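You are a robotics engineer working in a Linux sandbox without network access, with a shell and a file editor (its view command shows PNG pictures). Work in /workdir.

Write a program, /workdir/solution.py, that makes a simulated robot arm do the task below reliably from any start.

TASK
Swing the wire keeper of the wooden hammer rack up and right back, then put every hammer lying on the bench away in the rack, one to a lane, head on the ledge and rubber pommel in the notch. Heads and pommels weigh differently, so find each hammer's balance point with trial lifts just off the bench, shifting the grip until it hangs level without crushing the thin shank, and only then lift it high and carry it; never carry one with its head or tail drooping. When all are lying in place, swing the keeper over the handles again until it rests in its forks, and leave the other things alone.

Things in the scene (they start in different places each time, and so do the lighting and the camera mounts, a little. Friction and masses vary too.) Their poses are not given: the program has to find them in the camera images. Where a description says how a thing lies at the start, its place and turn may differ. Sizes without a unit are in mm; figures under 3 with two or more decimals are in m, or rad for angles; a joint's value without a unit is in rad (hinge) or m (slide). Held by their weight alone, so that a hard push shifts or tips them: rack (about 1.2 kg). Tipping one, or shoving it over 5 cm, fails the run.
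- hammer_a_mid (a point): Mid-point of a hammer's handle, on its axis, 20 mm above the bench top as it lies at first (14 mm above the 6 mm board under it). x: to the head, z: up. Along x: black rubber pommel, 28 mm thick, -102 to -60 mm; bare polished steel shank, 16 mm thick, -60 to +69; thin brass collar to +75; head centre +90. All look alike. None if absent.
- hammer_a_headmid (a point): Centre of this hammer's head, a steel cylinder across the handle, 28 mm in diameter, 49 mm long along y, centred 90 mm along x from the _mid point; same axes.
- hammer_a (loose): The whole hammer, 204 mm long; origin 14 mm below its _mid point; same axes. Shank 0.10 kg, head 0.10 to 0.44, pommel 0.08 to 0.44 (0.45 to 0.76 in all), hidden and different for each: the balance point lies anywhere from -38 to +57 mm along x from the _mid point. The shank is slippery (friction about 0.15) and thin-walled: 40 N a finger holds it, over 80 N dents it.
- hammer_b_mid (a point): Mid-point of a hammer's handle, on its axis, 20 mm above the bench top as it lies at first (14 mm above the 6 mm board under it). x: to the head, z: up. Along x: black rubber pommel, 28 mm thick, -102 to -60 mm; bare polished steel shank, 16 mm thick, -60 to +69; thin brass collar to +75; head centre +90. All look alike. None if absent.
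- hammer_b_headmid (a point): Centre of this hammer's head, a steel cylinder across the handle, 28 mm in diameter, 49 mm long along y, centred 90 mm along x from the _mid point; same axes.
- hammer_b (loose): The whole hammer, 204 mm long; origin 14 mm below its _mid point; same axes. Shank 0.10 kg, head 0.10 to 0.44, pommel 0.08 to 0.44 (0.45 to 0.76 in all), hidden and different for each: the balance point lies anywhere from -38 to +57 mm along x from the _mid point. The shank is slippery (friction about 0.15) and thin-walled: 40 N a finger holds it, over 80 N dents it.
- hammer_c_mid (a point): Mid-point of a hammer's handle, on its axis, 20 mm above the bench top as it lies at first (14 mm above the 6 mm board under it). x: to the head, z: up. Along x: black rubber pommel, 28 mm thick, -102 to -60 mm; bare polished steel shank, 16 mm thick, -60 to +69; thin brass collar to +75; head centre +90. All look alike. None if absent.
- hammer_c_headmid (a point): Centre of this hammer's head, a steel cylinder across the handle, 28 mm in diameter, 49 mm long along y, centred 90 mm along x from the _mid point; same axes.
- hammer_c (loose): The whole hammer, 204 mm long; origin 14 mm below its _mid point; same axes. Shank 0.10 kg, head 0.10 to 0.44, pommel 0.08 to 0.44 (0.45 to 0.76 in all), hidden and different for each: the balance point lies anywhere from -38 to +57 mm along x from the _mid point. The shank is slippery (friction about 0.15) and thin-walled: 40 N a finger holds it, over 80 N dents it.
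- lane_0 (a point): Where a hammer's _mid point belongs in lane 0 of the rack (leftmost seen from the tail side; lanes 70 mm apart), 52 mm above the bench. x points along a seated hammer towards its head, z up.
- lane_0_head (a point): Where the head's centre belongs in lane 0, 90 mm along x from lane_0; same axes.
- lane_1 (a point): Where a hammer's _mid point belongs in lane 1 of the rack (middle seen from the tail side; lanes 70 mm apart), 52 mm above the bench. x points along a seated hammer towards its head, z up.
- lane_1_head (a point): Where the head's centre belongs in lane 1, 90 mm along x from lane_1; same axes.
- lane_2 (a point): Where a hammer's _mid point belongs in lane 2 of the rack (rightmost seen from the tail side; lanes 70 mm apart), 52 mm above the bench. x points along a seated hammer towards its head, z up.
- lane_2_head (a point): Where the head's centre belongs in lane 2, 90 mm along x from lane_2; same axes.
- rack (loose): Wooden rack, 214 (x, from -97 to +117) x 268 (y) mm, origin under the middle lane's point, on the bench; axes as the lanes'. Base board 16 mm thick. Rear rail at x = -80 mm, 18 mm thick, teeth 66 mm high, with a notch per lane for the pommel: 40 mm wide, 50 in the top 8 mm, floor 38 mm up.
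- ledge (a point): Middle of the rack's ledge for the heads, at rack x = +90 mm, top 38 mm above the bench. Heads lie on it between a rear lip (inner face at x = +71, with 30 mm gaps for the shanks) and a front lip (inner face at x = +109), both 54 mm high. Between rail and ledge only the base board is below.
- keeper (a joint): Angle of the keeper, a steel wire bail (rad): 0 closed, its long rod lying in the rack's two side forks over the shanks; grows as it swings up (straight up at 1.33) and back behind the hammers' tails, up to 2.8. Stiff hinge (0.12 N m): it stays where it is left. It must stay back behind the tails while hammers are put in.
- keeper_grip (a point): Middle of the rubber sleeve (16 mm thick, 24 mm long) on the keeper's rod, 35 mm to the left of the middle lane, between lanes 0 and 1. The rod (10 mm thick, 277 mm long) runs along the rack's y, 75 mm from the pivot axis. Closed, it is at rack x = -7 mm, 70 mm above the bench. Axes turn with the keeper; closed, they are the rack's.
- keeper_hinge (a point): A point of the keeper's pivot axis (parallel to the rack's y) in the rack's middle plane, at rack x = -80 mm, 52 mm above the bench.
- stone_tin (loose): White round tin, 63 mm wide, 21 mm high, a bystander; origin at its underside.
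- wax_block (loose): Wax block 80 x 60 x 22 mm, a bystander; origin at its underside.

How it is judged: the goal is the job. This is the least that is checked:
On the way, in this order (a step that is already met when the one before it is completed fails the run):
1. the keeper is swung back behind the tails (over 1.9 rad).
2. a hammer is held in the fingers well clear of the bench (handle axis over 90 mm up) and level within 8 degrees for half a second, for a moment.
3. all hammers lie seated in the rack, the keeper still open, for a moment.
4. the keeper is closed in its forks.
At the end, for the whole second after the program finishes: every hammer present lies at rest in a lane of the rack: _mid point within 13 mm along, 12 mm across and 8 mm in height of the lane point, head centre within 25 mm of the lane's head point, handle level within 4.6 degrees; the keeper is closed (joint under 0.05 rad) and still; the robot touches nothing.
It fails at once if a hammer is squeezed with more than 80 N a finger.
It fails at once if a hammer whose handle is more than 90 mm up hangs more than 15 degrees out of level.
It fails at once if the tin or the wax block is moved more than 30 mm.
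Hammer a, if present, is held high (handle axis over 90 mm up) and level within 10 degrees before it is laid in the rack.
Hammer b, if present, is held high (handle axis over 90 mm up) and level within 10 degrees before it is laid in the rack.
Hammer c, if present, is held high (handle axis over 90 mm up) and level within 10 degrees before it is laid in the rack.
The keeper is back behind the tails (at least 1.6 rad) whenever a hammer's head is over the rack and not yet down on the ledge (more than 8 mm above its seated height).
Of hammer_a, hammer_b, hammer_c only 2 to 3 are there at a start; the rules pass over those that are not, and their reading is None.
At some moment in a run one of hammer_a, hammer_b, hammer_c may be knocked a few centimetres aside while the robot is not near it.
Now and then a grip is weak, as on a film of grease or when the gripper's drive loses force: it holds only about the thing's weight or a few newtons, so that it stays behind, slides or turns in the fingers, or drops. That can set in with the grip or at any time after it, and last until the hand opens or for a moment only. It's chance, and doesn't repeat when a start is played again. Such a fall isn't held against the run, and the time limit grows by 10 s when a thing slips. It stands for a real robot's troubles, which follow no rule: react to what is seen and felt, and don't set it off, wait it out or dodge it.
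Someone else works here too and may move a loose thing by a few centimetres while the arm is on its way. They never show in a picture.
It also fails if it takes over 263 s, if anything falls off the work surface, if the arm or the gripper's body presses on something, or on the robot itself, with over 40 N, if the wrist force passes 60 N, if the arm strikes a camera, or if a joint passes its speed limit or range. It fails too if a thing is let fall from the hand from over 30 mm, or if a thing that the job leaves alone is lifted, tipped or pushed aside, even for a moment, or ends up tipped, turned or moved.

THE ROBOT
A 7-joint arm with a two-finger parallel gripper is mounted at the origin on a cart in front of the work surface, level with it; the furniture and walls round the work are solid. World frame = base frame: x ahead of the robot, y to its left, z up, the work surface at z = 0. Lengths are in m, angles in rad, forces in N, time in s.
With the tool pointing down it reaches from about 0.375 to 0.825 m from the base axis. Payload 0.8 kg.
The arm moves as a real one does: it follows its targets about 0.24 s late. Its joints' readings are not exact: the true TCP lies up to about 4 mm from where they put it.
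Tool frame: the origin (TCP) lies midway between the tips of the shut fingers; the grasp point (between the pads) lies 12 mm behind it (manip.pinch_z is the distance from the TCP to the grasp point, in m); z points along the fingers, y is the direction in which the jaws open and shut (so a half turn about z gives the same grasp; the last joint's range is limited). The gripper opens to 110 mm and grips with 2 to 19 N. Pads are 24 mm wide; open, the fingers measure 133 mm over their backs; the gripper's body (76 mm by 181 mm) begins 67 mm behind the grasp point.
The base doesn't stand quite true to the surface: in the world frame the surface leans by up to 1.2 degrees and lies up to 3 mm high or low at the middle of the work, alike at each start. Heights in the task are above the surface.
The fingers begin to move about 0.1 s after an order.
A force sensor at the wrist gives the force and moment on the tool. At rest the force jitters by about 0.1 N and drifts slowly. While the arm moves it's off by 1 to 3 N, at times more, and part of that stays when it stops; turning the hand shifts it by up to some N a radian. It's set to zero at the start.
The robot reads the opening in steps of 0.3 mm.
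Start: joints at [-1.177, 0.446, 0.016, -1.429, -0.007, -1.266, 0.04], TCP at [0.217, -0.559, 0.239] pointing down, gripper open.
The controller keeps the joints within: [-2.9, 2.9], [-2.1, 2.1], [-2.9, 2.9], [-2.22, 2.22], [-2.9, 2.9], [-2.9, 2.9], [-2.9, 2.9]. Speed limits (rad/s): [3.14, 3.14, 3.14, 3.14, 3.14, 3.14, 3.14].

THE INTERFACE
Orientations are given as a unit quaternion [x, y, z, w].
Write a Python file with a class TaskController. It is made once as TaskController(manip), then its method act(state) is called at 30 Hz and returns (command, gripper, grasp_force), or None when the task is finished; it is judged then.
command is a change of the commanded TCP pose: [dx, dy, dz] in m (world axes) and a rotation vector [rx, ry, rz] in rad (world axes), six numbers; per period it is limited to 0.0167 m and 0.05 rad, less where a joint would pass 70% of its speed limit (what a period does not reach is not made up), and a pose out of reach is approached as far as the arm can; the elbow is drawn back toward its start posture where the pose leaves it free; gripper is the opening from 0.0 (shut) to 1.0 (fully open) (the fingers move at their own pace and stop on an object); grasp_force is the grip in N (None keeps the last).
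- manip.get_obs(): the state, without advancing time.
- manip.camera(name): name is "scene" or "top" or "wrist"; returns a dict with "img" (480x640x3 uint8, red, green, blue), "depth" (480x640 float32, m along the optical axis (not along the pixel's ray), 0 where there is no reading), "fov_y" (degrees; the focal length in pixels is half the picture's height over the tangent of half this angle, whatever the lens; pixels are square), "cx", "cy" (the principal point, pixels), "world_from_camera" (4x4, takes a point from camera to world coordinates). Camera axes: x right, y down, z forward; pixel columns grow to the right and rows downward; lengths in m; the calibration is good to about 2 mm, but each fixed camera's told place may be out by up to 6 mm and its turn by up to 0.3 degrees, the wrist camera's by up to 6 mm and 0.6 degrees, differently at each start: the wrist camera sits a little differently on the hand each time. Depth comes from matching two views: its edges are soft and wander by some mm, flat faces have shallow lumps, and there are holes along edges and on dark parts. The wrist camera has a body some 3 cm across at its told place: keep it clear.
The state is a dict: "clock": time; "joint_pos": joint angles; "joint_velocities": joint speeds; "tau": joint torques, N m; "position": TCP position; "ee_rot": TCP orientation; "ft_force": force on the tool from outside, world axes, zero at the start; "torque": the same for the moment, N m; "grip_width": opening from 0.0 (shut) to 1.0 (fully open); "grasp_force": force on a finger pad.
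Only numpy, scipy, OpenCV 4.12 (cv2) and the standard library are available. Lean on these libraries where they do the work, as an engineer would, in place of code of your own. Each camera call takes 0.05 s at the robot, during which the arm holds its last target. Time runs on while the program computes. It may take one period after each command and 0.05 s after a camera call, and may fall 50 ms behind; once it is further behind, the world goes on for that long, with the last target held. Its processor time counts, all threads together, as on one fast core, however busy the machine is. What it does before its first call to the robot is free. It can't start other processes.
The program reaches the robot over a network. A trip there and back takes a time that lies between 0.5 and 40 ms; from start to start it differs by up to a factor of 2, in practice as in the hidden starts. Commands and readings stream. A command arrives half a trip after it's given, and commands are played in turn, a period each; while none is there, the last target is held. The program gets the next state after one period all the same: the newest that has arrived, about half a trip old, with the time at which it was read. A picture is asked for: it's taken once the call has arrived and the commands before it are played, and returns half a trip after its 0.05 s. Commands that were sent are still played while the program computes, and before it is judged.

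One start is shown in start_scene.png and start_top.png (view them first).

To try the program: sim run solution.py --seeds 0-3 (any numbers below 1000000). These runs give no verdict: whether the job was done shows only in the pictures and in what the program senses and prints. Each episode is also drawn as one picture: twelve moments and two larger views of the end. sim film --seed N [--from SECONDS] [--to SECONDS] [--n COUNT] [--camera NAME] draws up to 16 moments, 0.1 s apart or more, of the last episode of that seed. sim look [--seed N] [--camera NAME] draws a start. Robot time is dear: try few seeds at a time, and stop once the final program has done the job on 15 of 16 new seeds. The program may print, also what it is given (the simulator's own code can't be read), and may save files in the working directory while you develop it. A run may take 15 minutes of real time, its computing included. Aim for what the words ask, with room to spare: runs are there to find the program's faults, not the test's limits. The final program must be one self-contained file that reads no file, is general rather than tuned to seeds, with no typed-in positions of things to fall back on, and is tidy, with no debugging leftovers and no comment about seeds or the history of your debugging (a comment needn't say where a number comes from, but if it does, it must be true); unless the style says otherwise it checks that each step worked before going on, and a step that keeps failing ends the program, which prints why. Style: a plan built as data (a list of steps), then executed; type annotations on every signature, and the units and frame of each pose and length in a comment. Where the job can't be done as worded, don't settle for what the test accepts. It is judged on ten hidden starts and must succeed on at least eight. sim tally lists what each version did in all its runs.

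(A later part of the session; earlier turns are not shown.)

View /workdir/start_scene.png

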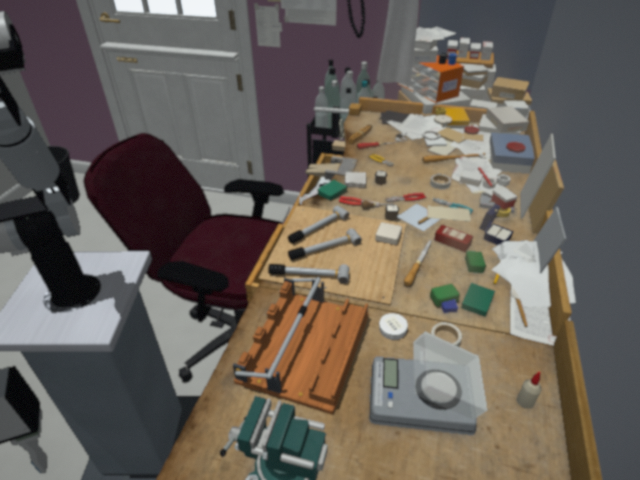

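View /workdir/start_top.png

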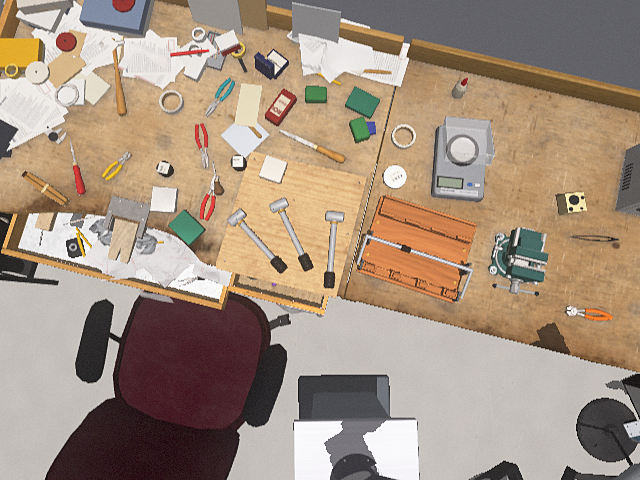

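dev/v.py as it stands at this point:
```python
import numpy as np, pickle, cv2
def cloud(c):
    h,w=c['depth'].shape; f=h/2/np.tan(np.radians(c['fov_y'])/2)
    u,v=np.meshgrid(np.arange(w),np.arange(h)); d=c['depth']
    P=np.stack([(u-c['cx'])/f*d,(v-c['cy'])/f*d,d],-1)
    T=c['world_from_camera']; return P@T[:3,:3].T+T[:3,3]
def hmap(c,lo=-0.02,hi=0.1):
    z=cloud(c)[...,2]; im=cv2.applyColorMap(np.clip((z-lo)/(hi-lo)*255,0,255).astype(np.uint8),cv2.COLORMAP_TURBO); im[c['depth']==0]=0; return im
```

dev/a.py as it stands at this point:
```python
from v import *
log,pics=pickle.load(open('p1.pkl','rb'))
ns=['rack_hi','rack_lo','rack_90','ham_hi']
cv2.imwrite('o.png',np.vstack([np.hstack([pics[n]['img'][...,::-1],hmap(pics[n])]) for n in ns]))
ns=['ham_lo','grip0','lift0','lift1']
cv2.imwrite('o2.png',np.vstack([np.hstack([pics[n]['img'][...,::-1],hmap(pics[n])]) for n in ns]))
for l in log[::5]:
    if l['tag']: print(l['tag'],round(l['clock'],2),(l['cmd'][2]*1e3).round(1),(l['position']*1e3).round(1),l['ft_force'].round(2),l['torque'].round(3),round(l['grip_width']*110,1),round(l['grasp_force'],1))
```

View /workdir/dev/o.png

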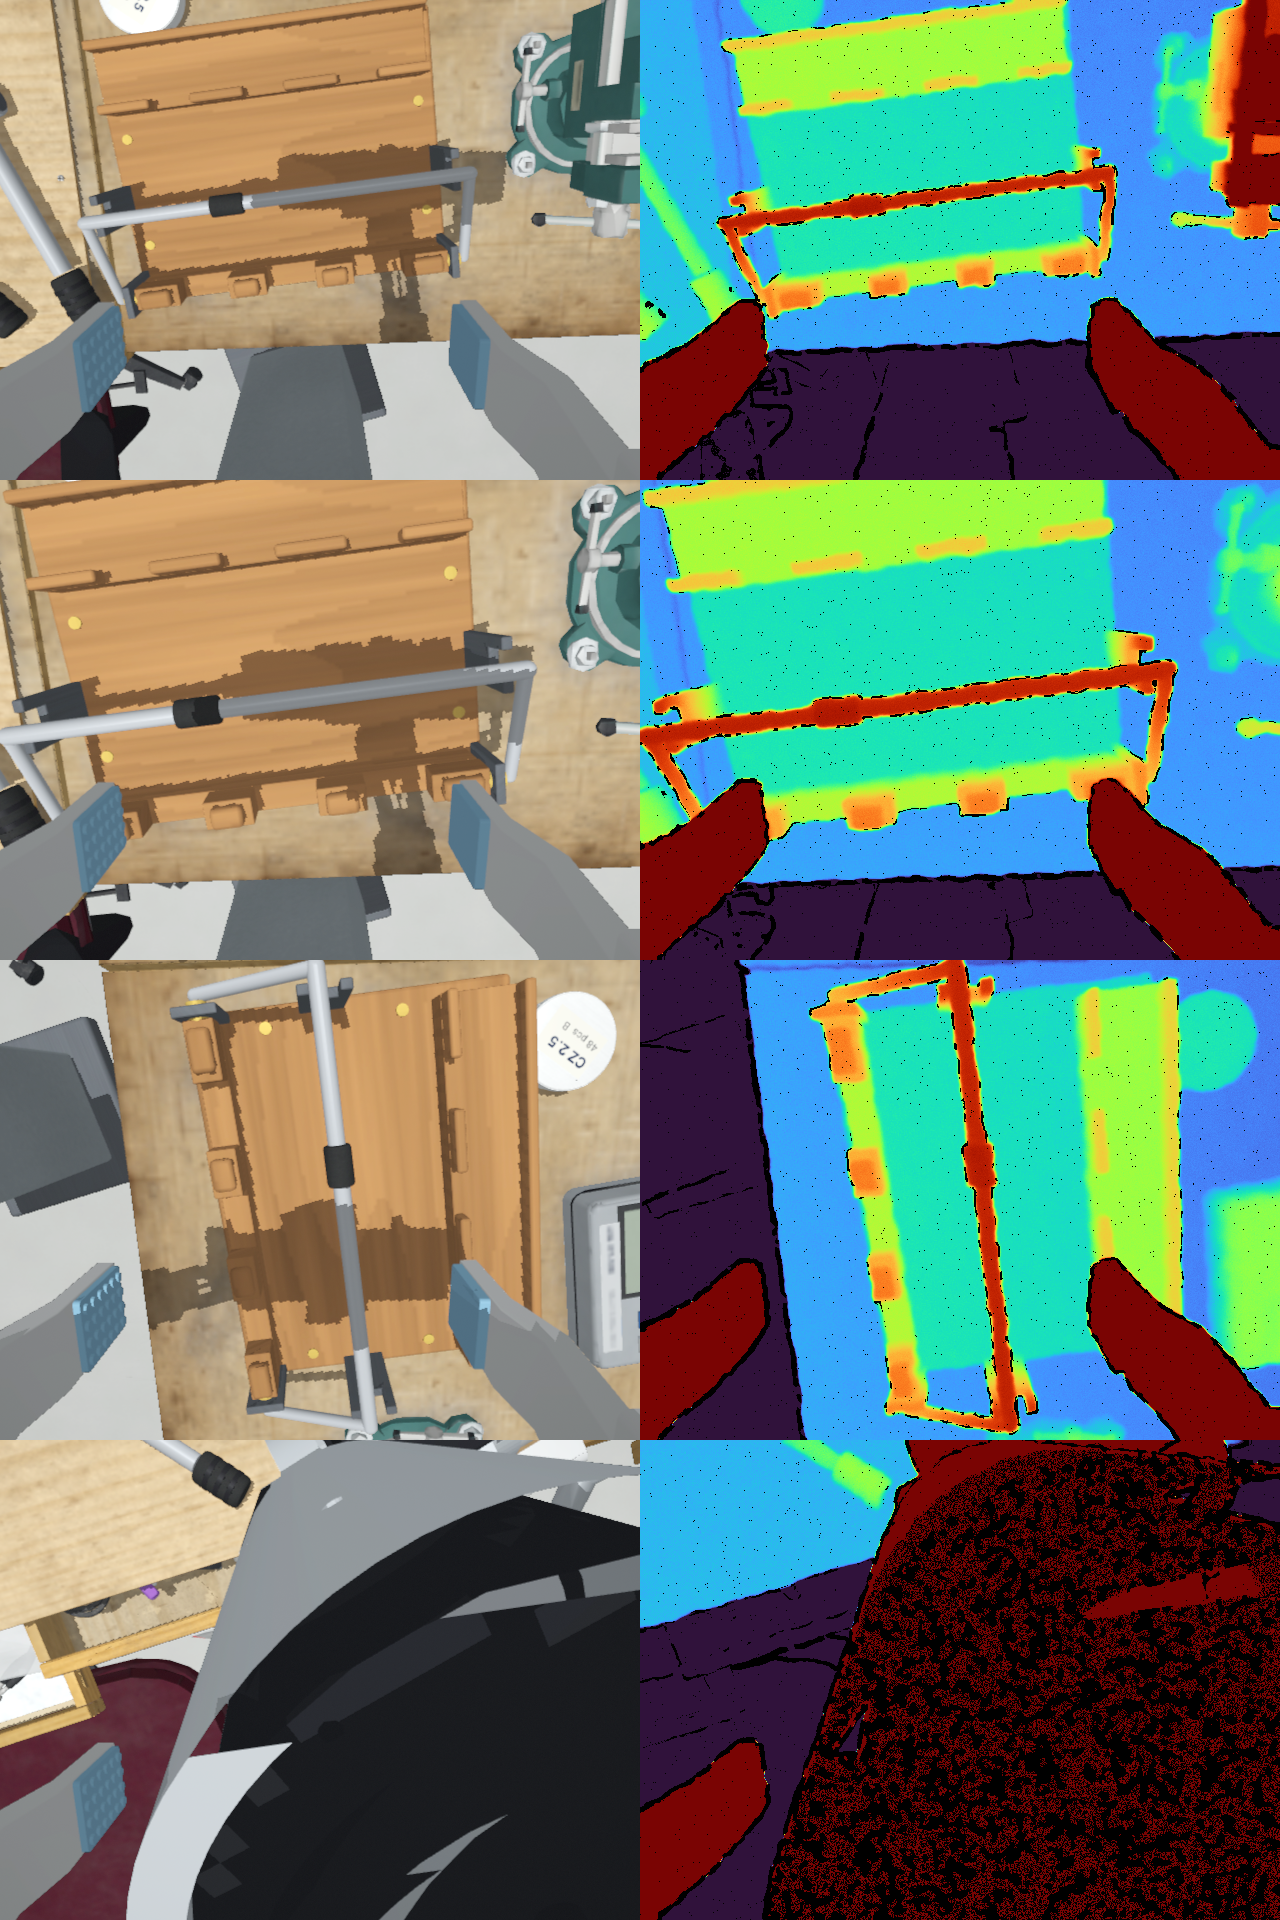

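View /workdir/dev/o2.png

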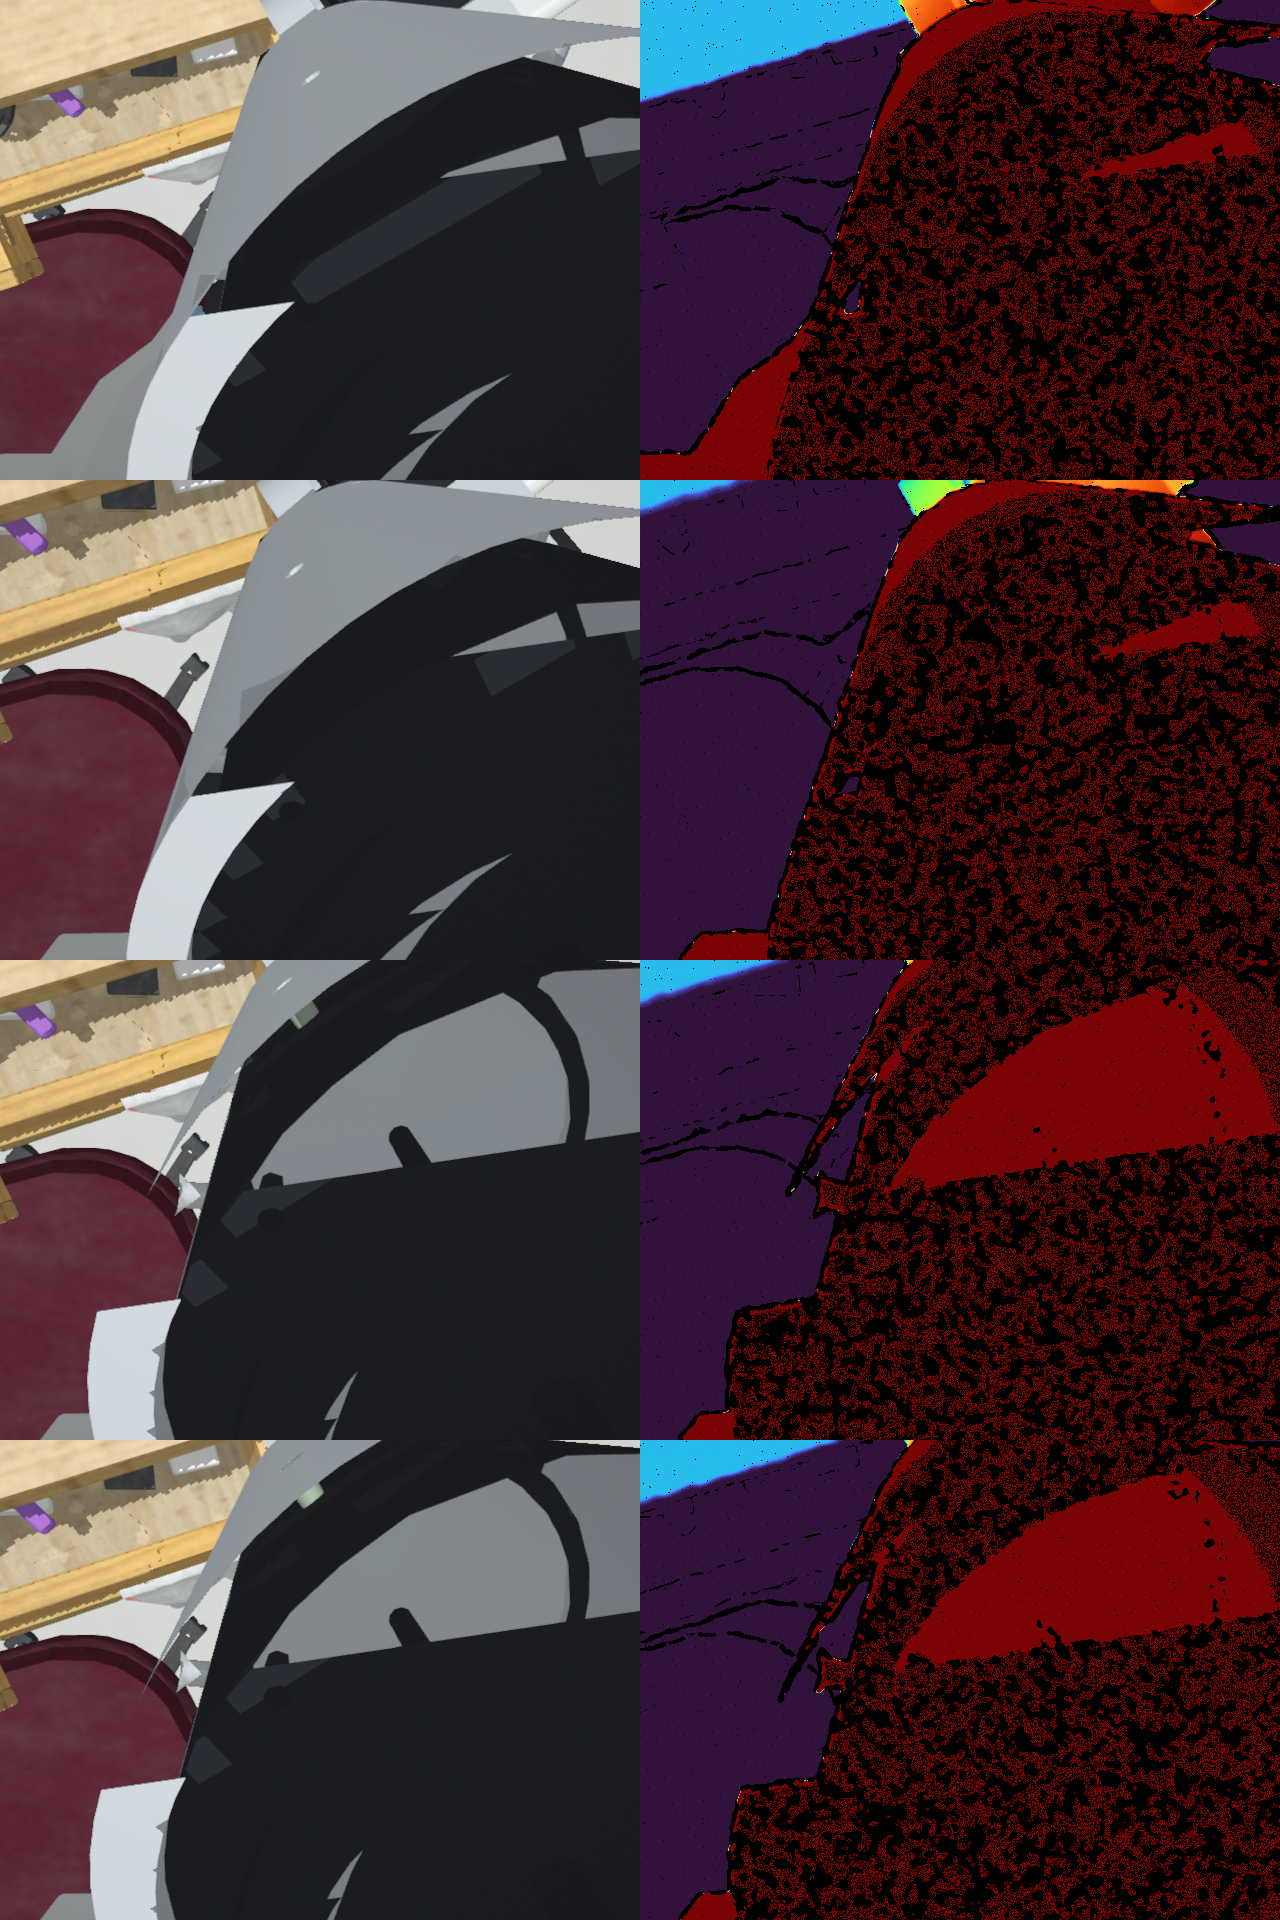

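```bash
cd /workdir; cp dev/p1.pkl dev/p1a.pkl; sed -i '/rack_m90/d;/rack_90/d;/rack_lo/d' dev/probe1.py; sim run dev/probe1.py --seeds 0; cd dev; cat > a.py <<'E'
from v import *
log,pics=pickle.load(open('p1.pkl','rb'))
ns=['ham_hi','ham_lo','grip0','lift0','lift1']
cv2.imwrite('o2.png',cv2.resize(np.vstack([np.hstack([pics[n]['img'][...,::-1],hmap(pics[n])]) for n in ns]),None,fx=.75,fy=.75))
for l in log[::6]:
    if l['tag'][:2] in('cl','li','lo'): print(l['tag'],round(l['clock'],1),(l['cmd'][2]*1e3).round(1),(l['position'][2]*1e3).round(1),l['ft_force'].round(1),(l['torque']*1e3).round(),round(l['grip_width']*110,1),round(l['grasp_force'],1))
E
python3 a.py
```

View /workdir/dev/o2.png

```text
seed 0: ran (30.67 s)
  peaks (forces smoothed over 0.04 s; joint_speed as a share of its limit): {'wrist_N': 37.93, 'joint_speed': 0.13}
  printed:
    start 0.6833 [ 0.1 -0.3  0.6] [-1.18  0.45  0.02 -1.43 -0.01 -1.27  0.04] [-0.05 -0.06  0.01] [-0.011  0.01   0.01 ]
    rack_hi 3.9667 [-0.  -0.5  0.8] [-0.44  0.36  0.21 -1.48 -0.08 -1.31  0.08] [-0.79 -0.11 -0.24] [-0.01   0.022  0.002]
    ham_hi 6.75 [ 0.1 -0.6  0.8] [ 0.05  0.45  0.17 -1.39 -0.08 -1.3   0.41] [-0.57 -0.11  0.14] [0.    0.017 0.011]
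    ham_lo 8.7417 [-0.1 -0.4  0.8] [ 0.11  0.59  0.07 -1.56 -0.05 -0.99  0.39] [-0.62 -0.21  0.2 ] [-0.003  0.031  0.001]
    at0 11.525 [-0.9 -1.2  0.1] [ 0.14  0.71  0.03 -1.61 -0.03 -0.83  0.37] [-0.88  1.43 -0.8 ] [0.318 0.05  0.006]
    grip0 13.3083 [ 0.2 -0.3  0.7] [ 0.15  0.71  0.02 -1.6  -0.02 -0.83  0.36] [-0.56 -0.06 -0.01] [-0.01   0.022  0.013]
    lift0 15.5917 [ 0.1 -0.4  0.7] [ 0.16  0.69  0.01 -1.59 -0.01 -0.86  0.36] [-0.81 -0.23 -0.  ] [-0.018  0.023 -0.002]
    at1 21.7833 [ 5.7  1.7 11.9] [ 0.14  0.73  0.01 -1.53 -0.01 -0.87  0.35] [-11.84   5.36  33.42] [-0.154  1.986 -0.413]
    grip1 23.5667 [-0.1 -0.3  0.2] [ 0.14  0.74  0.01 -1.54 -0.01 -0.86  0.35] [-0.48 -0.06  0.08] [-0.004  0.017  0.012]
    lift1 25.85 [ 0.1 -0.7  0.8] [ 0.14  0.72  0.01 -1.53 -0.01 -0.89  0.35] [-0.68 -0.12 -0.09] [-0.     0.027  0.009]
seed 0 drawn, picture: /workdir/pics/film_8_0.png
1 run
close0 11.8 14.0 14.2 [-0.8 -0.1 -0.1] [ 6. 27. 16.] 50.1 0.0
close0 12.0 14.0 14.2 [-0.5 -0.3 -0.3] [10. 24. 17.] 23.3 0.0
close0 12.2 14.0 14.0 [-0.7 -0.2  0.1] [-1. -1. -4.] 1.1 0.0
close0 12.4 14.0 14.4 [-0.9  0.  -0.1] [ 1. 33.  5.] 0.6 0.0
close0 12.6 14.0 14.6 [-0.6 -0.1 -0. ] [-8. 11. 10.] 0.6 0.0
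close0 12.8 14.0 14.7 [-0.5  0.2 -0. ] [ 0. 11. 10.] 0.6 0.0
close0 13.0 14.0 14.7 [-0.5 -0.2  0.1] [16.  9.  1.] 0.6 0.0
close0 13.2 14.0 14.7 [-0.6 -0.1  0. ] [-4. 20. -0.] 0.6 0.0
lift0 13.5 14.2 14.7 [-0.7 -0.  -0. ] [-6. 26. 12.] 0.6 0.0
lift0 13.7 15.6 14.8 [-0.5  0.   0.1] [-15.  24.  -2.] 0.6 0.0
lift0 13.9 17.9 15.0 [-0.6 -0.  -0.1] [10. 21.  2.] 0.6 0.0
lift0 14.1 20.8 15.5 [-0.8 -0.  -0.1] [-4. 19.  9.] 0.6 0.0
lift0 14.3 23.7 19.6 [-0.6  0.1 -0. ] [15. 21. 15.] 0.6 0.0
lift0 14.5 26.4 23.4 [-0.6 -0.1 -0.1] [-16.  22.   9.] 0.6 0.0
lift0 14.7 28.3 26.3 [-0.7 -0.1 -0.2] [10. 14.  8.] 0.6 0.0
lift0 14.9 29.0 28.4 [-0.7 -0.2 -0. ] [-7.  7.  5.] 0.6 0.0
lift0 15.1 29.0 29.4 [-0.8 -0.1 -0. ] [-5. 25.  1.] 0.6 0.0
lift0 15.3 29.0 29.6 [-0.8 -0.  -0.1] [ 1. 27.  8.] 0.6 0.0
lift0 15.5 29.0 29.7 [-0.7 -0.2 -0.2] [-9. 12.  9.] 0.6 0.0
lift0 15.8 29.0 29.8 [-0.5 -0.2 -0.1] [-2. 24.  9.] 0.6 0.0
lift0 16.0 29.0 29.8 [-0.6 -0.1 -0.2] [ 6. 25.  0.] 0.6 0.0
lift0 16.2 29.0 29.8 [-0.7 -0.2 -0.1] [ 2.  8. 11.] 0.6 0.0
lift0 16.4 29.0 29.9 [-0.7 -0.2 -0.1] [ 7. 27. -6.] 0.6 0.0
lift0 16.6 29.0 29.9 [-0.7 -0.1 -0.1] [-0. 23. -9.] 0.6 0.0
lower0 16.8 28.6 29.9 [-0.7 -0.2 -0.1] [-2. 20.  0.] 0.6 0.0
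lower0 17.0 25.8 29.9 [-0.5 -0.1  0. ] [-5. 25. -2.] 0.6 0.0
lower0 17.2 21.5 29.8 [-0.8 -0.1  0.1] [-6. 26. -3.] 0.6 0.0
lower0 17.4 17.2 25.5 [-0.6 -0.4 -0.1] [15. 21. -3.] 0.6 0.0
lower0 17.6 14.4 20.9 [-0.7 -0.1 -0.2] [ 2. 35.  6.] 0.6 0.0
lower0 17.8 14.0 16.8 [-0.8 -0.1  0.1] [ 2. 23. 12.] 0.6 0.0
lower0 18.0 14.0 15.3 [-0.7  0.   0.1] [-3. 20.  6.] 0.6 0.0
lower0 18.2 14.0 14.9 [-0.5 -0.1  0.1] [-2. 12.  5.] 0.6 0.0
lower0 18.4 14.0 14.8 [-0.4  0.1  0.2] [-0. 20. -6.] 18.2 0.0
lower0 18.6 14.0 14.8 [-0.5 -0.2  0.2] [10. 12. -0.] 46.4 0.0
lower0 18.8 14.0 14.7 [-0.5  0.3  0.2] [54.  5. 15.] 54.9 0.1
lower0 19.0 14.0 14.7 [-0.4  0.1  0.1] [49. 11. 22.] 54.9 0.1
close1 22.1 14.0 23.9 [1.1 1.4 2.5] [ 259. -165.   30.] 50.1 1.3
close1 22.3 14.0 15.0 [-0.7  0.1  0.2] [10. 31.  9.] 23.3 0.0
close1 22.5 14.0 14.4 [-0.6  0.1  0. ] [14. 30.  3.] 1.1 0.0
close1 22.7 14.0 14.2 [-0.7 -0.1  0.1] [ 5.  2. -5.] 0.6 0.0
close1 22.9 14.0 14.2 [-0.3  0.1  0.1] [ 7. 28.  1.] 0.6 0.0
close1 23.1 14.0 14.2 [-0.8 -0.2  0.3] [ 9. 26.  6.] 0.6 0.0
close1 23.3 14.0 14.2 [-0.5 -0.1 -0. ] [13. 23.  6.] 0.6 0.0
close1 23.5 14.0 14.2 [-0.6 -0.1  0. ] [13. 21. 15.] 0.6 0.0
lift1 23.8 14.2 14.2 [-0.8  0.   0. ] [11. 23. 15.] 0.6 0.0
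lift1 23.9 15.6 14.2 [-0.4 -0.   0. ] [14. 20.  5.] 0.6 0.0
lift1 24.1 17.9 14.2 [-0.5 -0.   0.2] [10. 22.  6.] 0.6 0.0
lift1 24.4 20.8 16.5 [-0.5 -0.1  0.1] [-1. 16.  2.] 0.6 0.0
lift1 24.6 23.7 19.7 [-0.5 -0.  -0.1] [ 8. 29. -0.] 0.6 0.0
lift1 24.8 26.4 22.4 [-1.  -0.1 -0.1] [11. 25. 17.] 0.6 0.0
lift1 24.9 28.3 25.5 [-0.6 -0.1 -0.2] [-6. 30. -2.] 0.6 0.0
lift1 25.1 29.0 28.2 [-0.7 -0.2 -0.2] [ 4. 29.  1.] 0.6 0.0
lift1 25.4 29.0 29.4 [-0.9 -0.1 -0.1] [-3. 18.  4.] 0.6 0.0
lift1 25.6 29.0 29.7 [-0.7 -0.2 -0.1] [ 4. 22.  7.] 0.6 0.0
lift1 25.8 29.0 29.7 [-0.7 -0.2 -0. ] [-6. 18. 10.] 0.6 0.0
lift1 26.0 29.0 29.8 [-0.6 -0.1  0. ] [12. 25.  1.] 0.6 0.0
lift1 26.2 29.0 29.8 [-0.7 -0.2 -0.1] [ 4. 24. -7.] 0.6 0.0
lift1 26.4 29.0 29.8 [-0.7 -0.1 -0.1] [11. 20.  5.] 0.6 0.0
lift1 26.6 29.0 29.8 [-0.6 -0.1 -0.2] [13. 18.  6.] 0.6 0.0
lift1 26.8 29.0 29.8 [-0.7 -0.1  0. ] [-0. 21. 13.] 0.6 0.0
lower1 27.0 28.6 29.8 [-0.7 -0.2  0.1] [-2. 38. 11.] 0.6 0.0
lower1 27.2 25.8 29.8 [-0.8 -0.1 -0.2] [ 5. 16.  1.] 0.6 0.0
lower1 27.4 21.5 29.8 [-0.6 -0.1  0.1] [-4. 19.  5.] 0.6 0.0
lower1 27.6 17.2 26.3 [-0.8  0.1  0.3] [-3. 22. 12.] 0.6 0.0
lower1 27.8 14.4 21.2 [-0.7  0.2  0.2] [ 7. -3.  1.] 0.6 0.0
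lower1 28.0 14.0 16.8 [-0.5 -0.1  0.4] [-2. 24.  8.] 0.6 0.0
lower1 28.2 14.0 15.2 [-0.6 -0.1  0. ] [10. 15.  0.] 0.6 0.0
lower1 28.4 14.0 14.9 [-0.6  0.   0.1] [ 5. 15. 11.] 0.6 0.0
lower1 28.6 14.0 14.8 [-0.5 -0.1  0.2] [ 2. 20.  8.] 18.2 0.0
lower1 28.8 14.0 14.7 [0.3 3.7 0.3] [ 684. -127.   47.] 46.4 1.6
lower1 29.0 14.0 14.6 [-0.6 -0.2  0.2] [ 2. 17.  5.] 54.9 0.0
lower1 29.2 14.0 14.6 [-0.6 -0.1  0. ] [-2. 33. 10.] 54.9 0.0
```

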